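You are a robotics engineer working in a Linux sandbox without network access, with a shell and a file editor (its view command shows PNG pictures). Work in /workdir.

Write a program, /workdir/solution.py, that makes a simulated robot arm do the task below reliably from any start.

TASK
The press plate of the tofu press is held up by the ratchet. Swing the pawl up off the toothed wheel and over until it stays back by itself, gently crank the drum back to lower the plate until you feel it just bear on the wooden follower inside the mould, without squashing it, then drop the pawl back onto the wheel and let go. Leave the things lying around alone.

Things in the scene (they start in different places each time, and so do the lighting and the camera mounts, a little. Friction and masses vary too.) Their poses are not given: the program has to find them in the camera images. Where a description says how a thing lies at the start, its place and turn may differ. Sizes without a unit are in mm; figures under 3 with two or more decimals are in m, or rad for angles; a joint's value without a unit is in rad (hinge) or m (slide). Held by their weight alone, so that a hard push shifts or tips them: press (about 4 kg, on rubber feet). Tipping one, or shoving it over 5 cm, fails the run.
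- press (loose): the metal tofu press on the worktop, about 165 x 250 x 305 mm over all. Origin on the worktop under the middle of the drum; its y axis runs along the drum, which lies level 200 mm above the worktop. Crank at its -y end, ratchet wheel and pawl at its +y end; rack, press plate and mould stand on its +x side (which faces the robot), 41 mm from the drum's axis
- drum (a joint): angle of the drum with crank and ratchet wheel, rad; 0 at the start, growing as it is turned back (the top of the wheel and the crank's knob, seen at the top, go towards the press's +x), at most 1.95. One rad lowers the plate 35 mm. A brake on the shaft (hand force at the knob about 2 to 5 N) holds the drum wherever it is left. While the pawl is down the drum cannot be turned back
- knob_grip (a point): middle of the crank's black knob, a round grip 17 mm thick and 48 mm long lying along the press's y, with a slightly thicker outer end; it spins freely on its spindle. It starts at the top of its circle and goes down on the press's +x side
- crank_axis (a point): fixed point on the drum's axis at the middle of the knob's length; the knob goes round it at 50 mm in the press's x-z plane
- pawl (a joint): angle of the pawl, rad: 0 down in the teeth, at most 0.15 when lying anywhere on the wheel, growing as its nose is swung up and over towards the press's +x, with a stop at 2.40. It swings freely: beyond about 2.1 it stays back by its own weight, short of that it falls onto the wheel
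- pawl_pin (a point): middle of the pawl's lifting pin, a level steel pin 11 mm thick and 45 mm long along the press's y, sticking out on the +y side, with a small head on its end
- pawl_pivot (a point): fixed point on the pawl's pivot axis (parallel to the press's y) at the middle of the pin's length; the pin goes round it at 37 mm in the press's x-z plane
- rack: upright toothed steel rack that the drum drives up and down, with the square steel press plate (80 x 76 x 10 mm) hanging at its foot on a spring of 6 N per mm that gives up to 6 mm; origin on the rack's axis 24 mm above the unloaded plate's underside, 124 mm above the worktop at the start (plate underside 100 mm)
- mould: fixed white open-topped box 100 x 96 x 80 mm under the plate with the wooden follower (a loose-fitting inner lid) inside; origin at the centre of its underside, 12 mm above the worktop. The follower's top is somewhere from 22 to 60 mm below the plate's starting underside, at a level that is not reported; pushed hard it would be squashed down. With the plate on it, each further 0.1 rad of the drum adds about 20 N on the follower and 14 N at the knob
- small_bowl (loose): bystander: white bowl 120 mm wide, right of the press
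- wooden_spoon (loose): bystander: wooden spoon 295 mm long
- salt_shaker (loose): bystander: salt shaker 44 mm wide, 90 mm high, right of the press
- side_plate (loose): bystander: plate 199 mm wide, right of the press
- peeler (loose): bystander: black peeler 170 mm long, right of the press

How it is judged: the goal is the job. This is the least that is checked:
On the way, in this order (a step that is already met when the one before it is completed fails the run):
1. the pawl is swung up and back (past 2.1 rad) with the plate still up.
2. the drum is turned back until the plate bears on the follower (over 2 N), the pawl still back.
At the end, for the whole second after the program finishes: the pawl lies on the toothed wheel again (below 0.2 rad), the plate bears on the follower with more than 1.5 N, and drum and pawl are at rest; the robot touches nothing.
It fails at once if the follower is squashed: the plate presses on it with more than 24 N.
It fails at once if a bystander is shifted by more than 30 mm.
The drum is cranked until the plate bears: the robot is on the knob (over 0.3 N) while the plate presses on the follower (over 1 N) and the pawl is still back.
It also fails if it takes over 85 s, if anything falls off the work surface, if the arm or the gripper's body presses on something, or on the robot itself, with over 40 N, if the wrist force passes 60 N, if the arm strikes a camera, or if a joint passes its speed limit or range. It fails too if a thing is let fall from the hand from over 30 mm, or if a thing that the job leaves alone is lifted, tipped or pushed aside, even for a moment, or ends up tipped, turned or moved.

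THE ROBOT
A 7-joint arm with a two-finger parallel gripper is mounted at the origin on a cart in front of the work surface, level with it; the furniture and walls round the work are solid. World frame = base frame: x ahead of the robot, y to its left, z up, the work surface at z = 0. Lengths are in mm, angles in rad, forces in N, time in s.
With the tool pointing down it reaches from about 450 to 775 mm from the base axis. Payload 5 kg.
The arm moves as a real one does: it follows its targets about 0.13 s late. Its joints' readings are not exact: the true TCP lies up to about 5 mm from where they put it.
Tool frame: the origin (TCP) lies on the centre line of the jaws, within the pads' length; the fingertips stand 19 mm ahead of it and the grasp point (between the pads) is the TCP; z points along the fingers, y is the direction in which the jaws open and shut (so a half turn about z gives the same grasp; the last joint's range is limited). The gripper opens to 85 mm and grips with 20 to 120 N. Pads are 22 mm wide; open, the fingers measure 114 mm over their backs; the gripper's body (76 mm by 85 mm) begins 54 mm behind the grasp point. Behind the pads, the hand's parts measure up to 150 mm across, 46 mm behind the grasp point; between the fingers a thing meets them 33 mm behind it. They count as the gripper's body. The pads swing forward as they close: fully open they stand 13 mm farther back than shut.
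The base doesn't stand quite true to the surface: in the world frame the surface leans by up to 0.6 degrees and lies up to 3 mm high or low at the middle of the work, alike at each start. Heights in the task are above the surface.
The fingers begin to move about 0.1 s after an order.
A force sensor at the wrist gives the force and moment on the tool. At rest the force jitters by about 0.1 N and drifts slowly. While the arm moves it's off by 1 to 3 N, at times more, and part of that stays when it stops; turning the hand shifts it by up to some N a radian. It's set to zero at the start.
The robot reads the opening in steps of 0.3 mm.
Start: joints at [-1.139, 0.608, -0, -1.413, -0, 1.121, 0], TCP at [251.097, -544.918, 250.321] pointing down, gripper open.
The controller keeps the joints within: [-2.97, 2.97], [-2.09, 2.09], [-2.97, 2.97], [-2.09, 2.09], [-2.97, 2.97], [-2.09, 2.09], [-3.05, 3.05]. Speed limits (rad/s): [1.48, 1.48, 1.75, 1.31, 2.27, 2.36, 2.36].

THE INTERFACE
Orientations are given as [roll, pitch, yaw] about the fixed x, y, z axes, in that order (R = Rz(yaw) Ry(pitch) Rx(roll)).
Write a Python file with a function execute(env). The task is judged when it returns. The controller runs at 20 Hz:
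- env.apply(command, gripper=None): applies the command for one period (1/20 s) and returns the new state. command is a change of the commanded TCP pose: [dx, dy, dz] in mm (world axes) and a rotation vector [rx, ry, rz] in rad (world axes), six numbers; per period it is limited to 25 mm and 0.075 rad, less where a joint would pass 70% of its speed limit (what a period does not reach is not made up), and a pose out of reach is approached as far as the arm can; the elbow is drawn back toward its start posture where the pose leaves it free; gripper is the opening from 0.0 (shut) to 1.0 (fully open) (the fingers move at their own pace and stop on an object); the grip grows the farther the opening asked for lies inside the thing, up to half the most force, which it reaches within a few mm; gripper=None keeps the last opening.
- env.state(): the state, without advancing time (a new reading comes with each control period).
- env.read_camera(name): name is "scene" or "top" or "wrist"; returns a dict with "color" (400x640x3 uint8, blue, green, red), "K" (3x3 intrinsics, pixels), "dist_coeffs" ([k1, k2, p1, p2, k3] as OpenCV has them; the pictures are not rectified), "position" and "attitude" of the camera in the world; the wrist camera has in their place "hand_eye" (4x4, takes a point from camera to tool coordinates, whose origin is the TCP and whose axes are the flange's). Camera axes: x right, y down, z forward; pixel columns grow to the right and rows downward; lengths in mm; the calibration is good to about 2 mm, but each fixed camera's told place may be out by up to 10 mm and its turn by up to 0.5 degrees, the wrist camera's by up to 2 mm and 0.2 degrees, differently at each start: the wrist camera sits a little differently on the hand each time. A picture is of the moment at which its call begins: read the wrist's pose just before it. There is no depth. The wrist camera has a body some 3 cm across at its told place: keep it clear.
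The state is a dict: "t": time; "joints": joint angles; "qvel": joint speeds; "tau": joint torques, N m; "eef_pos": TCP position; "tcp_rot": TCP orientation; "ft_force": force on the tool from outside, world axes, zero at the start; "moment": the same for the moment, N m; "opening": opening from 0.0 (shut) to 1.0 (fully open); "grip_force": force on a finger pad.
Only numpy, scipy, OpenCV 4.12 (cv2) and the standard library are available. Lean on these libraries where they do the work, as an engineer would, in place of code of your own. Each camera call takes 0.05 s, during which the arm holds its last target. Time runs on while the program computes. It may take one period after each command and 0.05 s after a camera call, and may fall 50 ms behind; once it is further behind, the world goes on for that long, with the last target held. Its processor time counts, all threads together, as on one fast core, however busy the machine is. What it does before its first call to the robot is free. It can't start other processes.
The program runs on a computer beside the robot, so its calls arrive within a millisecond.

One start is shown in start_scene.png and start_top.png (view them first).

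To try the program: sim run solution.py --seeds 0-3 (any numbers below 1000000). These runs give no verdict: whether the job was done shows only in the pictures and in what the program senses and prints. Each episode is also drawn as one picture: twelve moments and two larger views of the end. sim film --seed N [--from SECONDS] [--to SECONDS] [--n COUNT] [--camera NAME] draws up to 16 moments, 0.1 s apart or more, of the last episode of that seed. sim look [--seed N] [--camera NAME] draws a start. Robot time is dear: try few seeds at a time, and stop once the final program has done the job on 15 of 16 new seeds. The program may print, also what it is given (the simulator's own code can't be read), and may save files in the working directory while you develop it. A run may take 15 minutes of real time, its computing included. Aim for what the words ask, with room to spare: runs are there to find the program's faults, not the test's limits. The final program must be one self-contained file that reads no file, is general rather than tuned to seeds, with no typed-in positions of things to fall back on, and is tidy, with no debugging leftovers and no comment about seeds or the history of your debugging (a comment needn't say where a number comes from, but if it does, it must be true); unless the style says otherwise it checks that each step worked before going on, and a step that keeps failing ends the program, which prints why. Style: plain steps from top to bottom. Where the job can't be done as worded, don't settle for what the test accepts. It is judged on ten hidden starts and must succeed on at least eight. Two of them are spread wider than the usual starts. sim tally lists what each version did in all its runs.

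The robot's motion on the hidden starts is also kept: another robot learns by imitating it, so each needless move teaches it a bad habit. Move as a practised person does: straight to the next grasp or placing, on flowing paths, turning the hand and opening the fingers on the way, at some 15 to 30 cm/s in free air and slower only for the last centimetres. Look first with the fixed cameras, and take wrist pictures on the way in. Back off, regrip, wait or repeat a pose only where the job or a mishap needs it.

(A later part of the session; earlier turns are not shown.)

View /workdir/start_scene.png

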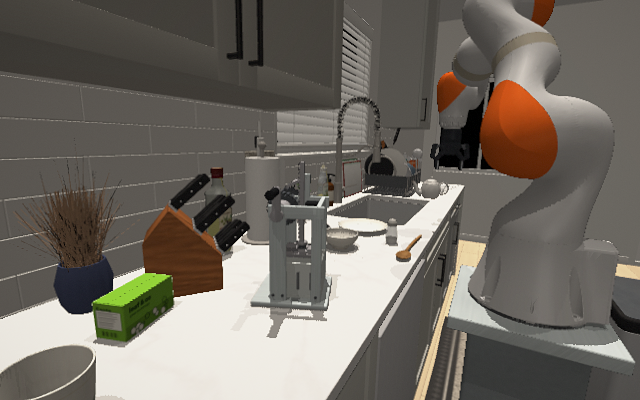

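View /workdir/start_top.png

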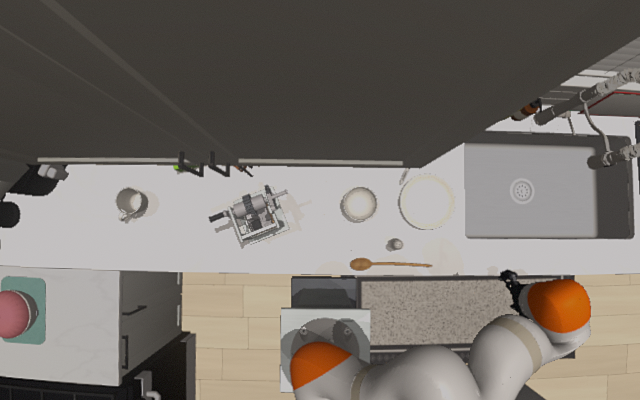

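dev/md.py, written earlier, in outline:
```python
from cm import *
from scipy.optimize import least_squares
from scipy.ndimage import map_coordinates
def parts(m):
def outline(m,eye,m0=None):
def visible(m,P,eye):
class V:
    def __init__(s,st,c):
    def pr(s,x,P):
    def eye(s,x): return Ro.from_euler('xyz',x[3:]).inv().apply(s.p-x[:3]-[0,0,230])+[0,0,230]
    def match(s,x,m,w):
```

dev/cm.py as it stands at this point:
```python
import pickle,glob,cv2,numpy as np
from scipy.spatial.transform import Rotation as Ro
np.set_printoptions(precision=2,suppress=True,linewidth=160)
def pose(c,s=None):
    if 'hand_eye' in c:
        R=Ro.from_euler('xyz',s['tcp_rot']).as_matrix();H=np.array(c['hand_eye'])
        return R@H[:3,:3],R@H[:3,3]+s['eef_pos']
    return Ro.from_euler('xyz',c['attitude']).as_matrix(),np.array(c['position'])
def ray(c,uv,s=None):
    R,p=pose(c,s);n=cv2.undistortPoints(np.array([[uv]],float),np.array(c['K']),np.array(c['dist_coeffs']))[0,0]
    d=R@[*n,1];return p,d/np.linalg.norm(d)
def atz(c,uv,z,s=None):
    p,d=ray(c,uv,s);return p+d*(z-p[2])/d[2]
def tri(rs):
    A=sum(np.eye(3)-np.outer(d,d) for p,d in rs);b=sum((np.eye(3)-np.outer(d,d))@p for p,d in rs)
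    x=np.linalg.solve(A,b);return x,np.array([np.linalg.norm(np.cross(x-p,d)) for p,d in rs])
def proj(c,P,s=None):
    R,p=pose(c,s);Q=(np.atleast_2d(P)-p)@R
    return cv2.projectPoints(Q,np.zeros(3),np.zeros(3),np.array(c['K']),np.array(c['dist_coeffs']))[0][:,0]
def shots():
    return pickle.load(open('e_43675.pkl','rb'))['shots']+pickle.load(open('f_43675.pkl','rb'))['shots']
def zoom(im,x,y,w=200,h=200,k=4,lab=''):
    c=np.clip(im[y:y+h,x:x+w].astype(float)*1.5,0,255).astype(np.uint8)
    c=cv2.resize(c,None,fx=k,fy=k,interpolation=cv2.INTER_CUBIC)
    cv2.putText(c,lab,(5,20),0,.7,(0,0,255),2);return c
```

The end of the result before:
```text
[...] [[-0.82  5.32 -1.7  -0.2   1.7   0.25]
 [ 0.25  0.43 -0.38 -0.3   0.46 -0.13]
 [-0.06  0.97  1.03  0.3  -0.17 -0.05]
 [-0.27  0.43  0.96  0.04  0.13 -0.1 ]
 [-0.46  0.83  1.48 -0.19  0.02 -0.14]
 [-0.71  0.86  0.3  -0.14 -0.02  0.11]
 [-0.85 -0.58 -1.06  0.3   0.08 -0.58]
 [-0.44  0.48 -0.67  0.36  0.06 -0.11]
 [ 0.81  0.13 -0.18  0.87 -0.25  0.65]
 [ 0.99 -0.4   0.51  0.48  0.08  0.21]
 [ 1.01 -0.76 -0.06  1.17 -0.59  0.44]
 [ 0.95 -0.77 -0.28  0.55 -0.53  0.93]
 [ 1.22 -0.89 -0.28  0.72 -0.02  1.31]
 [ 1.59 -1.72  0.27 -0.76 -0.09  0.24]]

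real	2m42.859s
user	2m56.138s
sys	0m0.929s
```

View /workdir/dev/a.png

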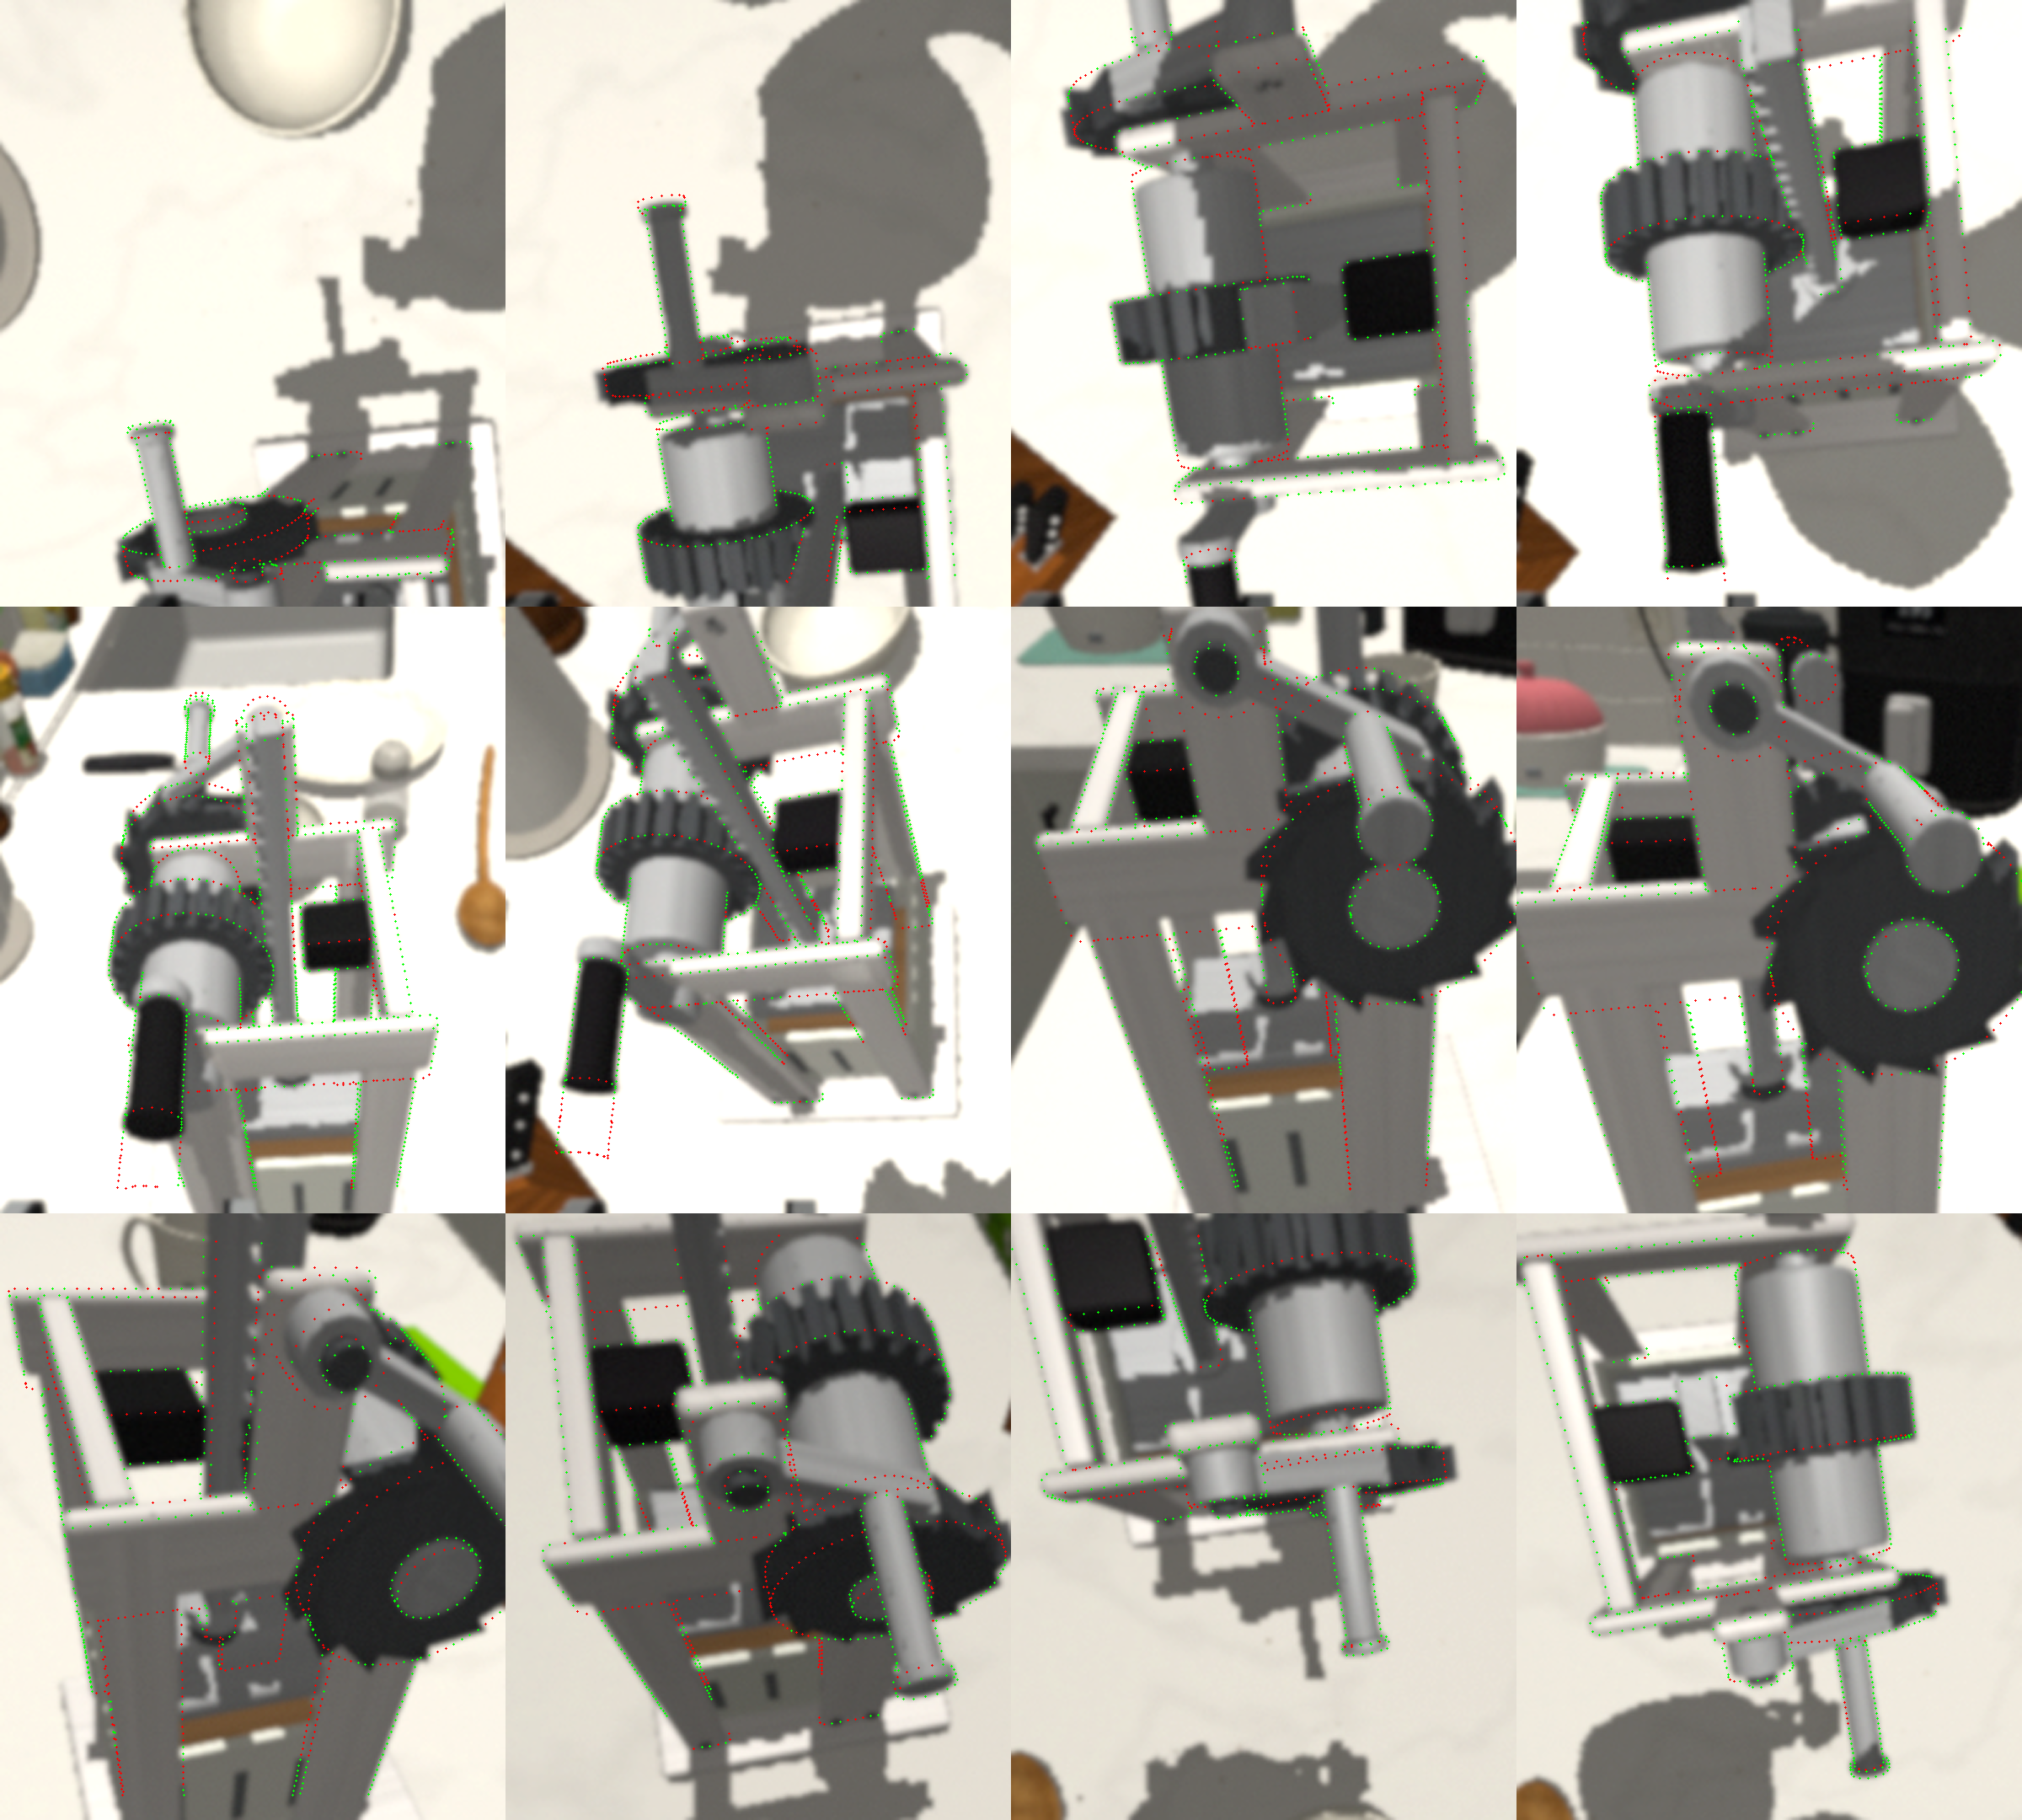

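```bash
cd /workdir/dev; cat > md2.py <<'E'
from md import *
S=shots();VV=[V(*S[i]) for i in(4,5,6,7,8,9,10,12,13,14,15,16,17)]
m,x0=pickle.load(open('m.pkl','rb'));m.update(oy1=-117,oy2=-122,er=10,lb0=70,bz0=186);M=dict(m);keys=list(M);nk=len(keys)
base=[(v.R.copy(),v.p.copy()) for v in VV];sc=np.array([1,1,1,.004,.004,.004])
z=np.r_[np.zeros(12),[m[k] for k in keys],np.zeros(6*len(VV))]
def setc(z):
    for v,(R,p) in zip(VV,base): v.p=p+R@z[6:9];v.R=R@Ro.from_rotvec(z[9:12]*.004).as_matrix()
    return dict(zip(keys,z[12:12+nk])),[x0+(z[:6]+d)*sc for d in z[12+nk:].reshape(-1,6)]
for it,w in enumerate([4,3,3,2.5,2.5,2,2,2]):
    m0,X=setc(z);ms=[v.match(x,m0,w) for v,x in zip(VV,X)];cache={}
    def res(z):
        mm,X=setc(z);key=z[12:12+nk].tobytes()
        if key not in cache: cache[key]=[outline(mm,e,m0)[0][g] for g,q,n,ok,e in ms]
        r=[((v.pr(x,P)-q[g])*n[g]).sum(1) for v,(g,q,n,ok,e),x,P in zip(VV,ms,X,cache[key])]
        return np.concatenate(r+[z[12+nk:]*6,z[6:12]*3,(z[12:12+nk]-list(M.values()))*.7])
    r=res(z);J=np.array([(res(z+.01*e)-r)/.01 for e in np.eye(len(z))]).T;d=0*z;npix=len(r)-len(z)+6
    for k in range(8):
        W=1/(1+((r+J@d)/.6)**2);W[npix:]=1;d=-np.linalg.solve(J.T@(J*W[:,None]),J.T@(W*r))
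    z=z+d;print(z[:12],np.median(abs(r)),flush=True)
m,X=setc(z);print({k:round(float(v),1) for k,v in m.items()});print(z[12+nk:].reshape(-1,6));x=x0+z[:6]*sc;print(x[:3],np.degrees(x[3:]));pickle.dump((m,x),open('m2.pkl','wb'))
E
time python3 md2.py
```

```text
[ 0.05 -0.43  1.22  0.77  0.19  0.37 -0.67 -0.36 -0.32  0.85 -0.02 -0.58] 1.2500000000000064
[ 0.09 -0.55  1.48  0.85  0.26  0.3  -0.86 -0.55 -0.37  0.97  0.08 -0.6 ] 0.500000000000012
[ 0.14 -0.6   1.47  0.85  0.16  0.25 -0.91 -0.58 -0.34  1.    0.13 -0.63] 0.500000000000001
[ 0.15 -0.62  1.38  0.76  0.18  0.26 -0.94 -0.57 -0.28  1.02  0.15 -0.67] 0.49999999999999367
[ 0.18 -0.61  1.33  0.74  0.16  0.25 -0.93 -0.56 -0.29  1.03  0.14 -0.64] 0.49999999999999384
[ 0.18 -0.61  1.28  0.71  0.17  0.25 -0.9  -0.49 -0.29  1.08  0.13 -0.66] 0.4999999999999887
[ 0.17 -0.61  1.26  0.74  0.16  0.26 -0.92 -0.51 -0.28  1.06  0.14 -0.65] 0.4999999999999875
[ 0.17 -0.6   1.24  0.74  0.15  0.27 -0.91 -0.49 -0.28  1.08  0.14 -0.65] 0.499999999999988
{'bx0': -19.2, 'bx1': 97.0, 'by0': 57.1, 'by1': 63.6, 'bz0': 192.8, 'bz1': 218.7, 'fx0': 79.1, 'fx1': 88.6, 'fz0': 200.6, 'fz1': 219.5, 'px0': 27.8, 'px1': 51.2, 'pz': 271.6, 'kx0': 49.9, 'ky': 12.1, 'kz0': 199.2, 'kz1': 216.7, 'rx0': 33.9, 'rx1': 45.6, 'ry': 6.6, 'rz': 303.1, 'la0': -16.9, 'la1': 18.1, 'lb0': 70.5, 'lb1': 91.9, 'gr': 36.2, 'gy': 10.8, 'dr': 21.5, 'dy': 47.3, 'wr': 38.2, 'wy0': 64.7, 'wy1': 76.2, 'vx': 39.4, 'vz': 262.9, 'vr': 8.7, 'vy': 76.4, 'br': 4.6, 'bly': 80.5, 'nx': 6.3, 'nz': 246.1, 'ny': 126.4, 'hr': 6.8, 'hy': 126.5, 'oy0': -74.7, 'oy1': -116.7, 'oy2': -119.9, 'er': 8.9, 'ur': 12.7, 'uy': 81.9}
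[[-0.06  0.03 -0.01 -0.01  0.01 -0.03]
 [ 0.04 -0.04  0.03  0.02 -0.02 -0.01]
 [ 0.06  0.02 -0.07 -0.05  0.04 -0.03]
 [ 0.16  0.02  0.08  0.    0.03 -0.05]
 [ 0.04  0.03  0.07  0.01  0.01 -0.05]
 [-0.28 -0.06 -0.21 -0.04  0.11 -0.04]
 [-0.05  0.14 -0.14 -0.   -0.01 -0.03]
 [-0.11  0.05  0.1  -0.01  0.03 -0.05]
 [-0.09 -0.    0.16  0.04  0.03 -0.  ]
 [-0.11 -0.15  0.16  0.03 -0.14  0.17]
 [-0.01  0.   -0.08 -0.03 -0.04  0.13]
 [ 0.14  0.04 -0.02  0.01 -0.04  0.  ]
 [ 0.26 -0.08 -0.07  0.02  0.01  0.  ]]
[503.26 160.02   4.5 ] [  -0.34    0.61 -171.93]

real	0m41.541s
user	0m46.470s
sys	0m0.472s
```

```bash
cd /workdir/dev; cat > v6.py <<'E'
from cm import *
D=[pickle.load(open(f,'rb')) for f in sorted(glob.glob('s_*.pkl'))];S=shots()
t=[zoom(c,120,225,300,110,3) for c in [d['wrist']['color'] for d in D]+[S[i][1]['color'] for i in (17,16,8,6)]]
cv2.imwrite('a.png',np.hstack([np.vstack(t[:4]),np.vstack(t[4:])]))
for c in [d['wrist']['color'] for d in D]: print(c[258,182:196,1],c[258,350:362,1],c[238:252,178,1])
E
python3 v6.py
```

View /workdir/dev/a.png

```text
[ 11   9  10   8  22  60 110 150 167 171 172 172 172 172] [159 158 155 140 102  52  21   7   9   8   8   9] [169 168 169 169 167 152 116  68  29  13  11   8  10   7]
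[ 10  11  12  36  86 145 188 204 205 206 205 205 206 205] [191 187 170 124  66  24  13  11  12  13  12  14] [207 206 203 180 124  59  20  12  11  12  11  12  11  11]
[ 10  34  78 132 168 182 185 184 184 185 185 185 185 184] [113  63  30  22  23  24  26  27  33  48  63  70] [185 184 184 181 164 118  62  23   9  11  10  11  10   9]
[  5   4   5   7  13  41  90 141 174 186 187 188 188 188] [177 175 158 115  61  19   7   6   7   6  10  16] [188 188 187 186 174 141  88  41  20  13   9   6   7   5]
```

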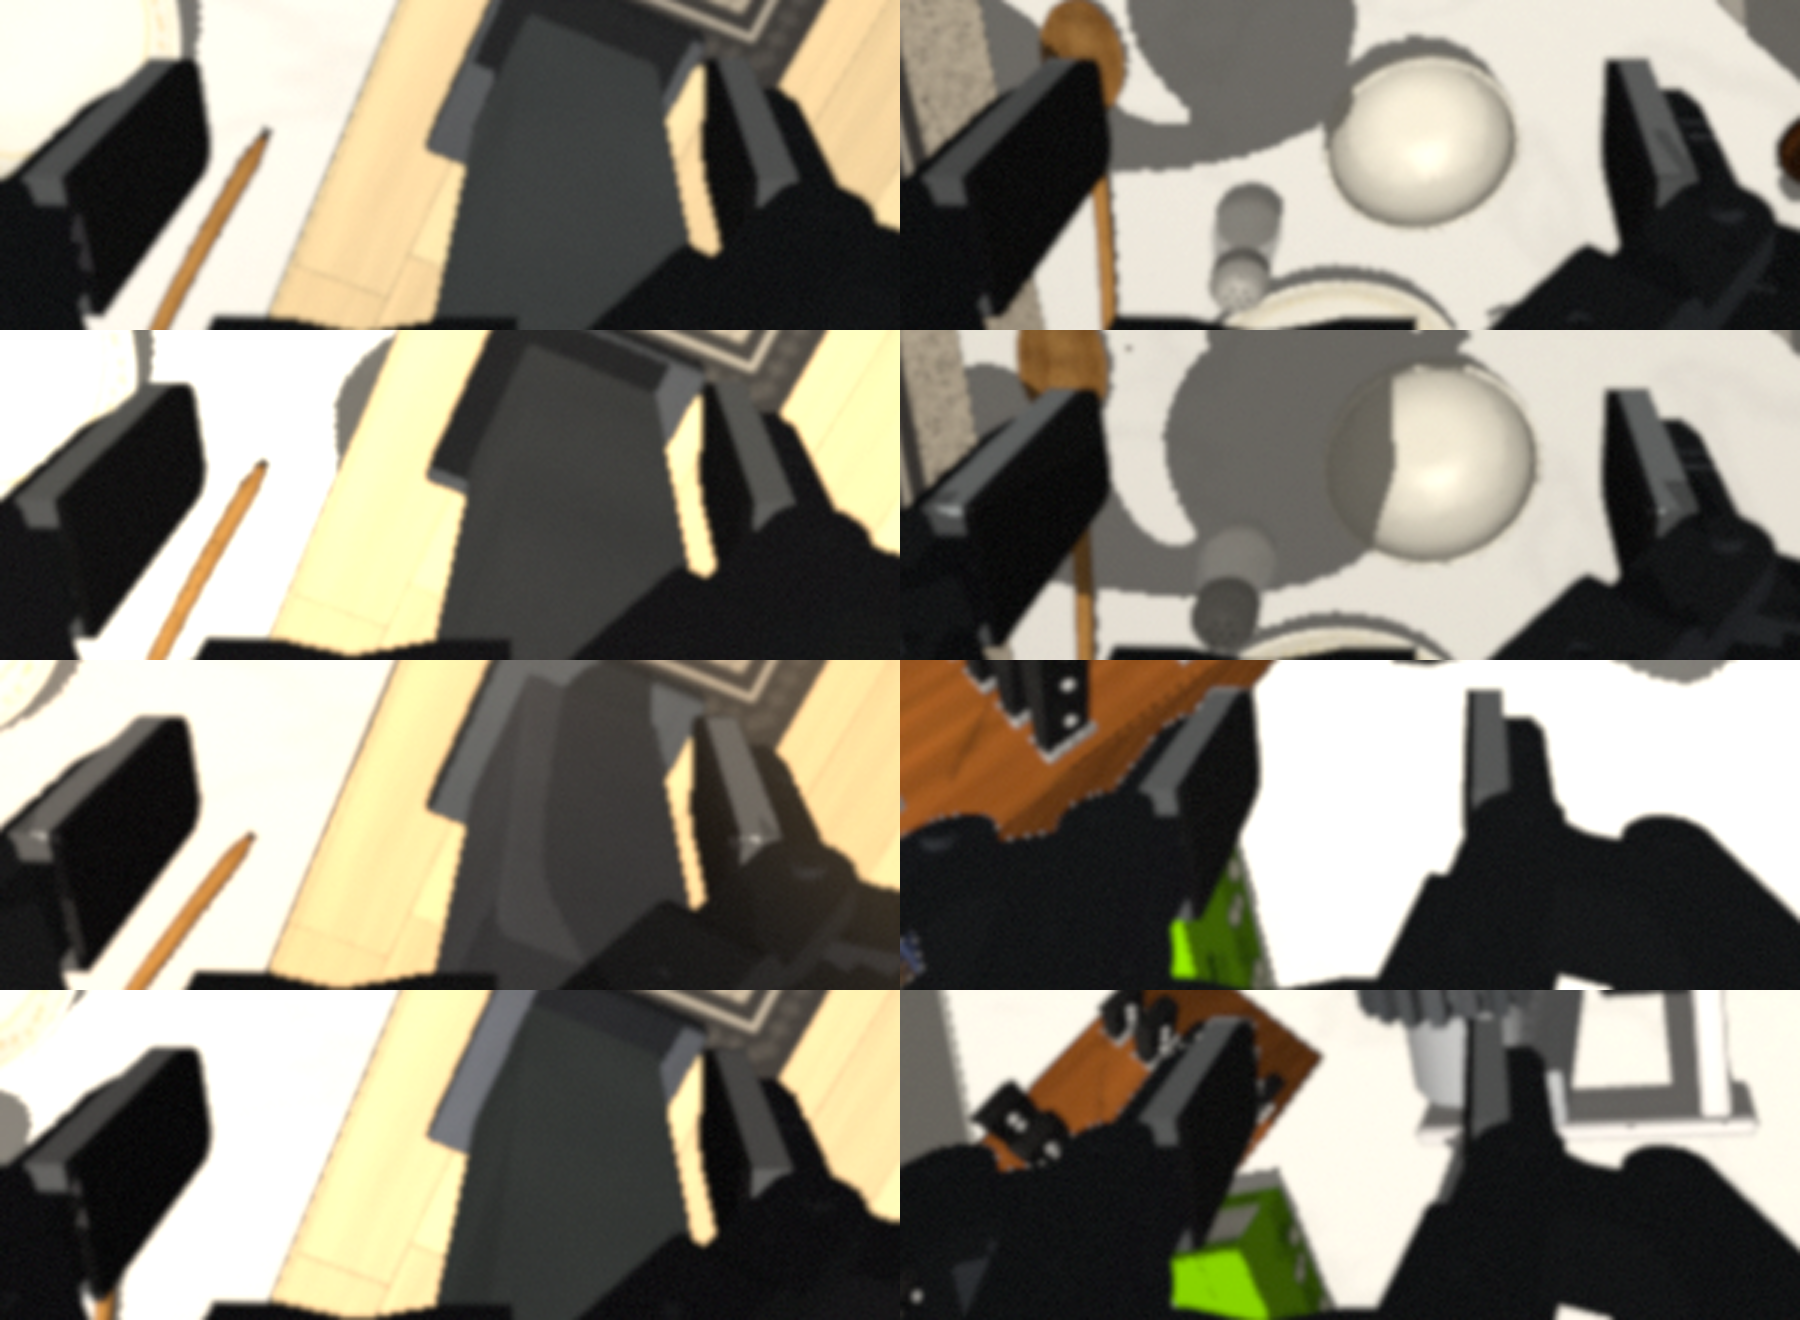

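```bash
cd /workdir; cat > solution.py <<'E'
"""Tofu press: swing the pawl back, crank the plate down onto the follower, put the pawl back.

All motions are planned in the press's own frame (x towards the robot, y along the drum towards
the ratchet, z up). Lengths are in mm, angles in rad, forces in N.
"""
import cv2
import numpy as np
from scipy.interpolate import BSpline
from scipy.ndimage import map_coordinates
from scipy.optimize import least_squares
from scipy.spatial.transform import Rotation

# The press's mechanism.
DRUM_Z = 200.0
CRANK_RADIUS = 50.0
KNOB_Y, KNOB_THICKNESS = -99.0, 17.0
FIRST_CONTACT, LAST_CONTACT = 22 / 35, 60 / 35      # drum angles between which the follower is met
PIVOT_X, PIVOT_Z = 39.5, 262.9
PAWL_RADIUS = 37.0
PAWL_DROOP = 0.467                                  # the pin's angle below level, pawl down
PAWL_STOP = 2.40
PIN_Y, PIN_THICKNESS = 105.0, 11.0

# The robot and its room.
PERIOD = 0.05
JAW_SPAN = 85.0
JAW_APPROACH = 38.0
WRIST_BEHIND_TCP = 280.0
SHOULDER = np.array([0.0, 0.0, 360.0])
WRIST_MIN_REACH = 440.0                             # nearer the shoulder, the elbow meets its limit
WRIST_MAX_X = 455.0                                 # keeps the arm clear of the wall cabinet
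FREE_SPEED = 240.0
HAND_DOWN = Rotation.from_euler("xyz", [np.pi, 0, -np.pi / 2])   # jaws across the drum, camera at -y


class Failed(Exception):
    """A step did not work."""


# ------------------------------------------------------------------ the press's shape

def pin_at(pawl):
    angle = pawl - PAWL_DROOP
    return np.array([PIVOT_X - PAWL_RADIUS * np.cos(angle), PIN_Y, PIVOT_Z + PAWL_RADIUS * np.sin(angle)])


def knob_at(drum):
    return np.array([CRANK_RADIUS * np.sin(drum), KNOB_Y, DRUM_Z + CRANK_RADIUS * np.cos(drum)])


def pin_rod(pawl):
    x, _, z = pin_at(pawl)
    return x, z, PIN_THICKNESS / 2, 77, 126


def press_parts(pawl, drum):
    """Boxes (x0, x1, y0, y1, z0, z1) and rods along y (x, z, radius, y0, y1)."""
    boxes = [(79, 88.5, -57, 57, 200, 219.5),                       # front bar
             (50, 79, -12, 12, 199, 216.5),                         # black rack guide
             (34, 45.6, -6.6, 6.6, 110 - 35 * drum, 303 - 35 * drum),   # rack
             (28, 51, 57, 63.5, 218.5, 271.5)]                      # pawl post
    for y0, y1 in ((57, 63.5), (-63.5, -57)):                       # side beams and legs
        boxes += [(-19, 97, y0, y1, 188, 218.5), (-17, 18, y0, y1, 12, 188), (70.5, 92, y0, y1, 12, 188)]
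    knob_x, _, knob_z = knob_at(drum)
    rods = [(0, DRUM_Z, 36.2, -10.8, 10.8),                         # gear
            (0, DRUM_Z, 21.5, -47.3, 47.3),                         # drum
            (0, DRUM_Z, 38.2, 65, 76.2),                            # ratchet wheel
            (PIVOT_X, PIVOT_Z, 9, 63.5, 76.4),                      # pawl boss
            (knob_x, knob_z, KNOB_THICKNESS / 2, -120, -74.7),
            pin_rod(pawl)]
    return np.reshape(boxes, (-1, 3, 2)), np.array(rods)


def rod_sides(rod, eye):
    """Points along the two outlines of a rod as seen from the eye."""
    x, z, radius, y0, y1 = rod
    bearing = np.arctan2(eye[2] - z, eye[0] - x)
    spread = np.arccos(radius / np.hypot(eye[2] - z, eye[0] - x))
    angle, y = np.meshgrid([bearing - spread, bearing + spread], np.arange(y0 + 1, y1, 2.0))
    return np.c_[x + radius * np.cos(angle.ravel()), y.ravel(), z + radius * np.sin(angle.ravel())]


def visible_edges(parts, eye):
    """Points on the edges that can be seen from the eye, and the edges' directions there."""
    boxes, rods = parts
    points, directions = [], []
    for box in boxes:
        for axis in range(3):
            grid = list(box)
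            grid[axis] = np.arange(box[axis, 0] + 2, box[axis, 1], 6.0 if axis == 2 else 4.0)
            points.append(np.stack(np.meshgrid(*grid), -1).reshape(-1, 3))
            directions.append(np.broadcast_to(np.eye(3)[axis], points[-1].shape))
    for rod in rods:
        x, z, radius, y0, y1 = rod
        points.append(rod_sides(rod, eye))
        directions.append(np.broadcast_to([0, 1, 0], points[-1].shape))
        angle, y = (a.ravel() for a in np.meshgrid(np.arange(0, 2 * np.pi, 3 / radius), [y0, y1]))
        points.append(np.c_[x + radius * np.cos(angle), y, z + radius * np.sin(angle)])
        directions.append(np.c_[-np.sin(angle), 0 * angle, np.cos(angle)])
    points, directions = np.vstack(points), np.vstack(directions)

    skin = np.array([0.2, -0.2])                    # a part must not hide its own front edges
    for box in boxes:
        hits = (box + skin - points[:, :, None]) / (eye - points)[:, :, None]
        enter, leave = np.minimum(hits[..., 0], hits[..., 1]), np.maximum(hits[..., 0], hits[..., 1])
        clear = np.maximum(enter.max(1), 0) >= leave.min(1)
        points, directions = points[clear], directions[clear]
    for x, z, radius, y0, y1 in rods:
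        ray = eye - points
        offset, across = points[:, ::2] - [x, z], ray[:, ::2]
        square = (across ** 2).sum(1)
        middle = -(offset * across).sum(1) / square
        half = np.sqrt(np.maximum(middle ** 2 - ((offset ** 2).sum(1) - (radius - skin[0]) ** 2) / square, 0))
        ends = ([y0, y1] + skin - points[:, 1:2]) / ray[:, 1:2]
        clear = np.maximum(np.maximum(ends.min(1), middle - half), 0) >= np.minimum(ends.max(1), middle + half)
        points, directions = points[clear], directions[clear]
    return points, directions


# ------------------------------------------------------------------ seeing
# A pose of the press is [x, y, z, roll, pitch, yaw] of the middle of its drum.

def to_world(pose, points):
    return Rotation.from_euler("xyz", pose[3:]).apply(np.subtract(points, [0, 0, DRUM_Z])) + pose[:3]


def to_press(pose, points):
    return Rotation.from_euler("xyz", pose[3:]).inv().apply(points - pose[:3]) + [0, 0, DRUM_Z]


class Picture:
    """An undistorted grey picture and the pose of its camera."""

    def __init__(self, shot, rotation, position):
        self.K = np.array(shot["K"])
        grey = cv2.cvtColor(shot["color"], cv2.COLOR_BGR2GRAY)
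        self.grey = cv2.undistort(grey, self.K, np.array(shot["dist_coeffs"])).astype(np.float32)
        self.rotation, self.position = rotation, np.array(position)

    def project(self, points):
        pixels = (points - self.position) @ self.rotation @ self.K.T
        return pixels[..., :2] / pixels[..., 2:]

    def sample(self, pixels):
        return map_coordinates(self.grey, [pixels[..., 1], pixels[..., 0]], order=1, mode="nearest")

    def contrast(self, pixels, normals):
        return np.abs(self.sample(pixels + normals) - self.sample(pixels - normals))

    def outline(self, pose, points, directions):
        """Those edge points that the fingers leave in view, with their pixels and image normals."""
        pixels = self.project(to_world(pose, points))
        along = self.project(to_world(pose, points + directions)) - pixels
        length = np.linalg.norm(along, axis=1)
        u, v = pixels.T
        above_fingers = (u > 8) & (u < 632) & (v > 8) & (v < 226)
        between_fingers = (u > 250) & (u < 302) & (v >= 226) & (v < 290)
        keep = (above_fingers | between_fingers) & (length > 0.3)
        return points[keep], pixels[keep], along[keep, ::-1] * [-1, 1] / length[keep, None]


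def find_press(env):
    """Rough pose from the top camera: match a plan of the press to a true-to-scale view of the worktop."""
    shot = env.read_camera("top")
    picture = Picture(shot, Rotation.from_euler("xyz", shot["attitude"]).as_matrix(), shot["position"])
    step, height = 3.0, 225.0
    xs, ys = np.arange(200, 760, step), np.arange(-250, 620, step)
    x, y = np.meshgrid(xs, ys, indexing="ij")
    view = picture.sample(picture.project(np.dstack([x, y, np.full_like(x, height)])))
    view = np.minimum(view / np.percentile(view, 80), 0.7)          # sunlit and half-shaded alike

    span = np.arange(-135, 136, step)
    x, y = np.meshgrid(span, span, indexing="ij")
    plan = np.full(x.shape, 0.7, np.float32)
    for x0, x1, y0, y1, shade in [(-20, 90, -60, 64, 0.55), (-36, 36, -11, 11, 0.25), (-38, 30, 65, 77, 0.35),
                                  (50, 79, -12, 12, 0.05), (-9, 9, -128, -80, 0.0)]:
        plan[(x >= x0) & (x <= x1) & (y >= y0) & (y <= y1)] = shade

    matches = []
    for yaw in np.pi + np.radians(np.arange(-60, 76, 3)):
        turn = cv2.getRotationMatrix2D(((len(span) - 1) / 2,) * 2, np.degrees(yaw), 1)
        turned = cv2.warpAffine(plan, turn, plan.shape, borderValue=0.7)
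        _, score, _, (column, row) = cv2.minMaxLoc(cv2.matchTemplate(view, turned, cv2.TM_CCOEFF_NORMED))
        matches.append((score, xs[row] - span[0], ys[column] - span[0], yaw))
    score, x, y, yaw = max(matches)
    print(f"press at {x:.0f}, {y:.0f}, turned {np.degrees(yaw - np.pi):.0f} deg, match {score:.2f}")
    if score < 0.35:
        raise Failed("the press is not to be seen in the top picture")
    return np.array([x, y, DRUM_Z, 0, 0, yaw])


def search_press(picture, pose, parts):
    """Slide and turn the model over a wrist picture to where most of its edges lie on edges."""
    edges = visible_edges(parts, to_press(pose, picture.position))
    points, _, normals = picture.outline(pose, *edges)
    points, normals = points[::2], normals[::2]
    smooth = cv2.GaussianBlur(np.log(picture.grey + 20), None, 1.2)
    slope_u, slope_v = cv2.Sobel(smooth, -1, 1, 0), cv2.Sobel(smooth, -1, 0, 1)
    reach = np.arange(-27, 28, 2.25)
    shifts = np.stack(np.meshgrid(reach, reach, [0]), -1).reshape(-1, 3)
    best_score, best = -np.inf, pose
    for turn in np.radians([-3, 0, 3]):
        turned = pose + [0, 0, 0, 0, 0, turn]
        pixels = picture.project(to_world(turned, points) + shifts[:, None])
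        u, v = np.clip(np.rint(pixels), 0, [639, 399]).astype(int).transpose(2, 0, 1)
        across = np.abs(slope_u[v, u] * normals[:, 0] + slope_v[v, u] * normals[:, 1])
        along = np.abs(slope_u[v, u] * normals[:, 1] - slope_v[v, u] * normals[:, 0])
        scores = np.clip(across - along, -0.3, 0.8).sum(1)
        if scores.max() > best_score:
            best_score, best = scores.max(), turned + np.r_[shifts[scores.argmax()], 0, 0, 0]
    return best


def fit_press(picture, pose, parts):
    """Fit the model's edges to a wrist picture. Returns the pose and the share of edges that agree."""
    edges = visible_edges(parts, to_press(pose, picture.position))
    for reach in (5, 3, 2):
        points, pixels, normals = picture.outline(pose, *edges)
        if len(points) < 80:
            return pose, 0.0
        offsets = np.arange(-reach, reach + 0.1, reach / 8)
        contrast = picture.contrast(pixels[:, None] + normals[:, None] * offsets[:, None], normals[:, None])
        peak = contrast.argmax(1)
        found = (peak > 0) & (peak < len(offsets) - 1) & (contrast.max(1) > 8)
        points, seen, normals = points[found], (pixels + normals * offsets[peak, None])[found], normals[found]

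        def misfit(p):
            off_edge = ((picture.project(to_world(p, points)) - seen) * normals).sum(1)
            return np.r_[off_edge, np.repeat([(p[2] - DRUM_Z) / 30, p[3] / 0.03, p[4] / 0.03], 40)]

        fit = least_squares(misfit, pose, loss="soft_l1", f_scale=0.4, x_scale=[1, 1, 1, .01, .01, .01], max_nfev=5)
        pose = fit.x
    return pose, np.sum(np.abs(fit.fun[:len(points)]) < 1) / len(found)


def pawl_is_back(picture, pose):
    """Whether the pin's outline shows better at the pawl's stop than down on the wheel."""
    def evidence(pawl):
        sides = rod_sides(pin_rod(pawl), to_press(pose, picture.position))
        _, pixels, normals = picture.outline(pose, sides, [0, 1, 0])
        return np.minimum(picture.contrast(pixels, normals), 25).sum() / len(sides)
    back, down = (max(map(evidence, angles)) for angles in (np.linspace(2.34, 2.46, 7), np.linspace(0, 0.2, 6)))
    print(f"pawl evidence back {back:.1f} down {down:.1f}")
    return back > down


def camera_side_error(picture, hand_eye, jaw_gap):
    """How far the fingertips appear off the tool's centre plane; None if they do not show clearly."""
    tip_z = 17.5
    x, y = np.meshgrid(np.linspace(-5, 8, 14), np.arange(-4, 4.01, 0.1))
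    errors = []
    for side in (-1, 1):
        tool = np.dstack([x, y + side * jaw_gap / 2, np.full_like(x, tip_z)])
        pixels = (tool - hand_eye[:3, 3]) @ hand_eye[:3, :3] @ picture.K.T
        pixels = pixels[..., :2] / pixels[..., 2:]
        darkening = (picture.sample(pixels - [side, 0]) - picture.sample(pixels + [side, 0])).mean(1)
        errors.append(y[darkening.argmax(), 0])
    print("finger", np.round(errors, 2), round(jaw_gap, 1))
    return np.mean(errors) if abs(errors[0] - errors[1]) < 2 else None


# ------------------------------------------------------------------ moving

class Robot:
    """Moves the hand in the press's frame. A place is [x, y, z, tilt about the drum, spin about z]."""

    def __init__(self, env, press):
        self.env, self.state = env, env.state()
        self.press = press                          # latest estimate of the press's pose
        self.frame = press.copy()                   # follows it smoothly, for the hand to move in
        self.pawl, self.drum = 0.0, 0.0
        self.located = False
        self.side_errors = []
        self.jaw = JAW_SPAN
        self.force_zero = np.zeros(3)
        self.position = np.array(self.state["eef_pos"])
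        self.rotation = Rotation.from_euler("xyz", self.state["tcp_rot"])
        spin = (self.state["tcp_rot"][2] - press[5] + np.pi / 2) % (2 * np.pi) - 2 * np.pi
        self.place = np.r_[to_press(press, self.position), 0, spin]

    def step(self, place=None):
        """Command a place for one period."""
        if place is not None:
            self.place = np.array(place)
        self.frame += np.clip(0.3 * (self.press - self.frame), -np.r_[3, 3, 3, .006, .006, .006], np.r_[3, 3, 3, .006, .006, .006])
        position = to_world(self.frame, self.place[:3])
        rotation = (Rotation.from_euler("xyz", self.frame[3:])
                    * Rotation.from_euler("zy", self.place[[4, 3]]) * HAND_DOWN)
        command = np.r_[position - self.position, (rotation * self.rotation.inv()).as_rotvec()]
        self.state = self.env.apply(command, self.jaw / JAW_SPAN)
        self.position, self.rotation = position, rotation

    def force(self):
        """Force on the hand in the press's frame."""
        return Rotation.from_euler("xyz", self.frame[3:]).inv().apply(self.state["ft_force"] - self.force_zero)

    def gap(self):
        return self.state["opening"] * JAW_SPAN

    def route(self, corners):
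        """Yield, period by period, the places of a smooth path that cuts the given corners."""
        corners = np.vstack([self.place, corners])
        degree = min(3, len(corners) - 1)
        knots = np.r_[np.zeros(degree), np.linspace(0, 1, len(corners) - degree + 1), np.ones(degree)]
        path = BSpline(knots, corners, degree)(np.linspace(0, 1, 500))
        change = np.diff(path, axis=0)
        lengths = np.maximum(np.linalg.norm(change[:, :3], axis=1), 185 * np.linalg.norm(change[:, 3:], axis=1))
        gone = np.cumsum(lengths) - lengths / 2
        speeds = np.minimum(FREE_SPEED, np.sqrt(np.minimum(1400 * gone, 500 * (lengths.sum() - gone))) + 1)
        times = np.r_[0, np.cumsum(lengths / speeds)]
        for t in np.arange(PERIOD, times[-1] + PERIOD, PERIOD):
            yield np.array([np.interp(t, times, column) for column in path.T])

    def travel(self, corners, looks=()):
        """Follow a route, taking a wrist picture at each of the given distances from its end."""
        looks, picture = list(looks), None
        for place in self.route(corners):
            self.step(place)
            if np.linalg.norm(self.force()) > 12:
                raise Failed("the hand ran into something")
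            if looks and np.linalg.norm(place[:3] - corners[-1][:3]) <= looks[0]:
                looks.pop(0)
                picture = self.look()
        return picture

    def look(self):
        """Take a wrist picture and improve the press's pose with it."""
        state = self.env.state()
        shot = self.env.read_camera("wrist")
        hand_eye = np.array(shot["hand_eye"])
        tool = Rotation.from_euler("xyz", state["tcp_rot"]).as_matrix()
        picture = Picture(shot, tool @ hand_eye[:3, :3], tool @ hand_eye[:3, 3] + state["eef_pos"])
        error = camera_side_error(picture, hand_eye, self.gap())
        if error is not None:
            self.side_errors.append(error)
        if self.side_errors:
            picture.position -= tool[:, 1] * np.median(self.side_errors)

        parts = press_parts(self.pawl, self.drum)
        guess = self.press if self.located else search_press(picture, self.press, parts)
        pose, agreement = fit_press(picture, guess, parts)
        print(f"t {state['t']:.2f} {self.env.state()['t']:.2f} fit", np.round(pose[:3], 1), np.round(np.degrees(pose[3:]), 2), round(agreement, 2), np.round(self.place))
        if agreement > 0.35:
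            self.press, self.located = pose, True
        return picture

    def tilt_for(self, points):
        """The least tilt that keeps the wrist clear of the cabinet and within reach at all the points."""
        def cost(tilt):
            wrists = to_world(self.press, np.array(points) + WRIST_BEHIND_TCP * tool_back(tilt))
            too_far = max(0, wrists[:, 0].max() - WRIST_MAX_X)
            too_near = max(0, WRIST_MIN_REACH - np.linalg.norm(wrists - SHOULDER, axis=1).min())
            return too_far ** 2 + too_near ** 2 + abs(tilt)
        return min(np.radians(np.arange(-20, 31)), key=cost)

    def grip(self, thickness, force):
        """Close on a round bar until the pads press with the force, giving way if one pad touches first."""
        self.jaw = thickness + 5
        for _ in range(20):
            self.step()
            if self.gap() < self.jaw + 1.5:
                break
        self.force_zero = np.array(self.state["ft_force"])
        while self.state["grip_force"] < force and self.jaw > thickness - 6:
            self.jaw -= 0.5
            self.step()
        print("grip", self.jaw, self.gap(), self.state["grip_force"], self.force())
        return self.state["grip_force"] >= force and abs(self.gap() - thickness) < 3

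    def release(self):
        held = self.gap()
        self.jaw = JAW_APPROACH
        for _ in range(20):
            self.step()
            if self.gap() > held + 8:
                return
        raise Failed("the fingers did not open")


def tool_back(tilt):
    return np.array([np.sin(tilt), 0, np.cos(tilt)])


def above(point, tilt, distance=0.0):
    """The place that lies the distance back along the fingers from a point."""
    return np.r_[point + distance * tool_back(tilt), tilt, 0]


# ------------------------------------------------------------------ the job

def swing_pawl(robot, end):
    """Carry the gripped pin round its pivot."""
    start = robot.pawl
    for share in (1 - np.cos(np.linspace(0, np.pi, 40)[1:])) / 2:
        pawl = start + share * (end - start)
        robot.step(robot.place + np.r_[pin_at(pawl) - pin_at(robot.pawl), 0, 0])
        robot.pawl = pawl
    robot.step()


def turn_drum(robot, angle):
    """Turn the crank on by the angle. Returns the force with which the knob resists."""
    robot.step(robot.place + np.r_[knob_at(robot.drum + angle) - knob_at(robot.drum), 0, 0])
    robot.drum += angle
    return -robot.force() @ [np.cos(robot.drum), 0, -np.sin(robot.drum)]


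def crank_down(robot):
    """Crank until the knob's resistance rises above that of the brake."""
    speed, history = 0.0, []
    while robot.drum < LAST_CONTACT + 0.15:
        speed = min(speed + 0.08, 0.5, 0.16 + 2 * max(0, FIRST_CONTACT - 0.08 - robot.drum))
        history.append(turn_drum(robot, speed * PERIOD))
        if history[-1] > 14:
            raise Failed("the crank is blocked")
        if robot.drum > FIRST_CONTACT - 0.05 and history[-1] - np.median(history[-20:-6]) > 3:
            break
    else:
        raise Failed("the plate never met the follower")
    print("contact", robot.drum, np.round(history, 1))
    print(np.round([turn_drum(robot, 0) for _ in range(10)], 1))


def do_job(env):
    robot = Robot(env, find_press(env))
    pin_tilt = robot.tilt_for([pin_at(a) for a in (0, 1.2, PAWL_STOP)])

    robot.jaw = JAW_APPROACH
    over_pin = above(pin_at(0), pin_tilt, 115)
    robot.travel([over_pin + [0, 130, 0, 0, 0], over_pin, above(pin_at(0), pin_tilt, 70), above(pin_at(0), pin_tilt)], looks=(112, 75, 45))
    if not robot.located:
        raise Failed("the press is not to be seen in the wrist pictures")
    if not robot.grip(PIN_THICKNESS, 4):
        raise Failed("no pin")
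    swing_pawl(robot, PAWL_STOP - 0.06)
    robot.release()
    robot.pawl = PAWL_STOP

    knob_tilt = robot.tilt_for([knob_at(a) for a in (0, 0.9, LAST_CONTACT)])
    back = pin_at(PAWL_STOP)
    over_knob = above(knob_at(0), knob_tilt, 110)
    picture = robot.travel([above(back, pin_tilt, 40), above(back, pin_tilt, 65), over_knob, above(knob_at(0), knob_tilt, 70), above(knob_at(0), knob_tilt)], looks=(500, 215, 160, 110, 70))
    if not robot.grip(KNOB_THICKNESS, 15):
        raise Failed("no knob")
    crank_down(robot)
    robot.release()

    knob = knob_at(robot.drum)
    picture = robot.travel([above(knob, knob_tilt, 70), above(knob, knob_tilt, 365 - knob[2]), above(back, pin_tilt, 75), above(back, pin_tilt, 50), above(back, pin_tilt)], looks=(62, 35))
    pawl_is_back(picture, robot.press)
    if not robot.grip(PIN_THICKNESS, 4):
        raise Failed("no pin")
    swing_pawl(robot, 0.2)
    robot.release()
    robot.pawl = 0.08
    picture = robot.travel([above(pin_at(0.2), pin_tilt, 80)], looks=(1,))
    pawl_is_back(picture, robot.press)


def execute(env):
    try:
        do_job(env)
    except Failed as reason:
        print(f"Stopped: {reason}.")
E
cat > dev/rec.py <<'E'

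_ex=execute
def execute(env):
    import pickle
    D={'log':[],'shots':[]}
    class E:
        def state(s): return env.state()
        def apply(s,c,g=None):
            st=env.apply(c,g);d=dict(st);d['c']=np.array(c);d['g']=g;D['log'].append(d);return st
        def read_camera(s,n):
            st=env.state();c=env.read_camera(n);D['shots'].append((st,c));return c
    try: _ex(E())
    finally:
        D['end']=[(env.state(),env.read_camera(n)) for n in('top','scene')]
        k=int(D['shots'][0][1]['position'][0]*100);print('key',k)
        pickle.dump(D,open('/workdir/dev/r_%d.pkl'%k,'wb'))
E
cat > dev/run.sh <<'E'
cd /workdir; cat solution.py dev/rec.py > dev/try.py; sim run dev/try.py --seeds $1
E
cd dev; cat > t1.py <<'E'
import sys,time;sys.path.insert(0,'..')
from cm import *
import solution as so
class E:
    def __init__(s,c):s.c=c
    def read_camera(s,n):return s.c
for f in sorted(glob.glob('s_*.pkl')):
    d=pickle.load(open(f,'rb'));t=time.time();so.find_press(E(d['top']));print(time.time()-t)
S=shots();rng=np.random.default_rng(0);x=np.array([503.3,160,204,0,0,np.radians(188.07)])
for i in(6,7,8,15,16,17):
    s,c=S[i];t=time.time();p=so.Picture(c,*pose(c,s));so.camera_side_error(p,np.array(c['hand_eye']),s['opening']*85);pa=so.press_parts(0,0)
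    for k in range(3):
        t=time.time();g=x+rng.uniform(-1,1,6)*[20,20,0,0,0,.06];g[2]=200;g=so.search_press(p,g,pa);t1=time.time();q,a=so.fit_press(p,g,pa);print(i,q[:3],np.degrees(q[3:]),round(a,2),round(t1-t,3),round(time.time()-t1,3))
    so.pawl_is_back(p,q)
E
OMP_NUM_THREADS=1 python3 t1.py
```

```text
press at 512, 158, turned 9 deg, match 0.57
0.10563087463378906
press at 431, 215, turned 24 deg, match 0.67
0.09138631820678711
press at 467, 197, turned 0 deg, match 0.71
0.09080958366394043
press at 497, 200, turned 15 deg, match 0.44
0.09300947189331055
finger [0.5 1.4] 38.1
6 [503.12 162.07 203.88] [ -0.68   0.49 187.84] 0.58 0.154 0.057
6 [503.14 162.1  203.81] [ -0.63   0.55 187.83] 0.58 0.103 0.046
6 [503.14 162.08 203.82] [ -0.66   0.54 187.82] 0.59 0.106 0.047
pawl evidence back 5.4 down 23.1
finger [ 0.8 -2. ] 38.1
7 [502.66 161.86 205.2 ] [ -0.35   0.51 187.99] 0.48 0.127 0.05
7 [502.64 161.89 205.2 ] [ -0.38   0.48 188.01] 0.48 0.113 0.048
7 [502.71 161.88 205.05] [ -0.42   0.53 188.02] 0.5 0.111 0.046
pawl evidence back 0.0 down 2.3
finger [0.9 1.4] 38.1
8 [502.57 161.92 204.07] [ -0.55   0.61 187.97] 0.55 0.119 0.048
8 [502.56 161.87 204.04] [ -0.51   0.57 187.95] 0.56 0.099 0.048
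8 [502.57 161.85 204.  ] [ -0.52   0.59 187.94] 0.56 0.131 0.048
pawl evidence back 0.0 down 0.0
finger [-4.   3.9] 85.1
15 [504.48 158.97 203.42] [ -0.2    0.41 188.07] 0.51 0.125 0.047
15 [504.47 158.92 203.51] [ -0.2    0.43 188.08] 0.51 0.122 0.048
15 [504.46 158.95 203.47] [ -0.2    0.44 188.08] 0.51 0.108 0.049
pawl evidence back 10.4 down 21.0
finger [-2.3  3.9] 85.1
16 [504.98 158.73 203.19] [  0.01   0.09 187.87] 0.6 0.083 0.046
16 [504.98 158.74 203.18] [  0.02   0.12 187.87] 0.59 0.098 0.044
16 [504.97 158.77 203.18] [  0.     0.12 187.89] 0.6 0.088 0.046
pawl evidence back 6.1 down 20.6
finger [0.  3.9] 85.1
17 [505.05 158.17 204.27] [ -0.05   0.23 187.72] 0.58 0.09 0.053
17 [505.05 158.18 204.16] [ -0.03   0.22 187.71] 0.58 0.098 0.051
17 [505.05 158.19 204.24] [ -0.05   0.23 187.72] 0.58 0.093 0.049
pawl evidence back 3.3 down 25.0
```

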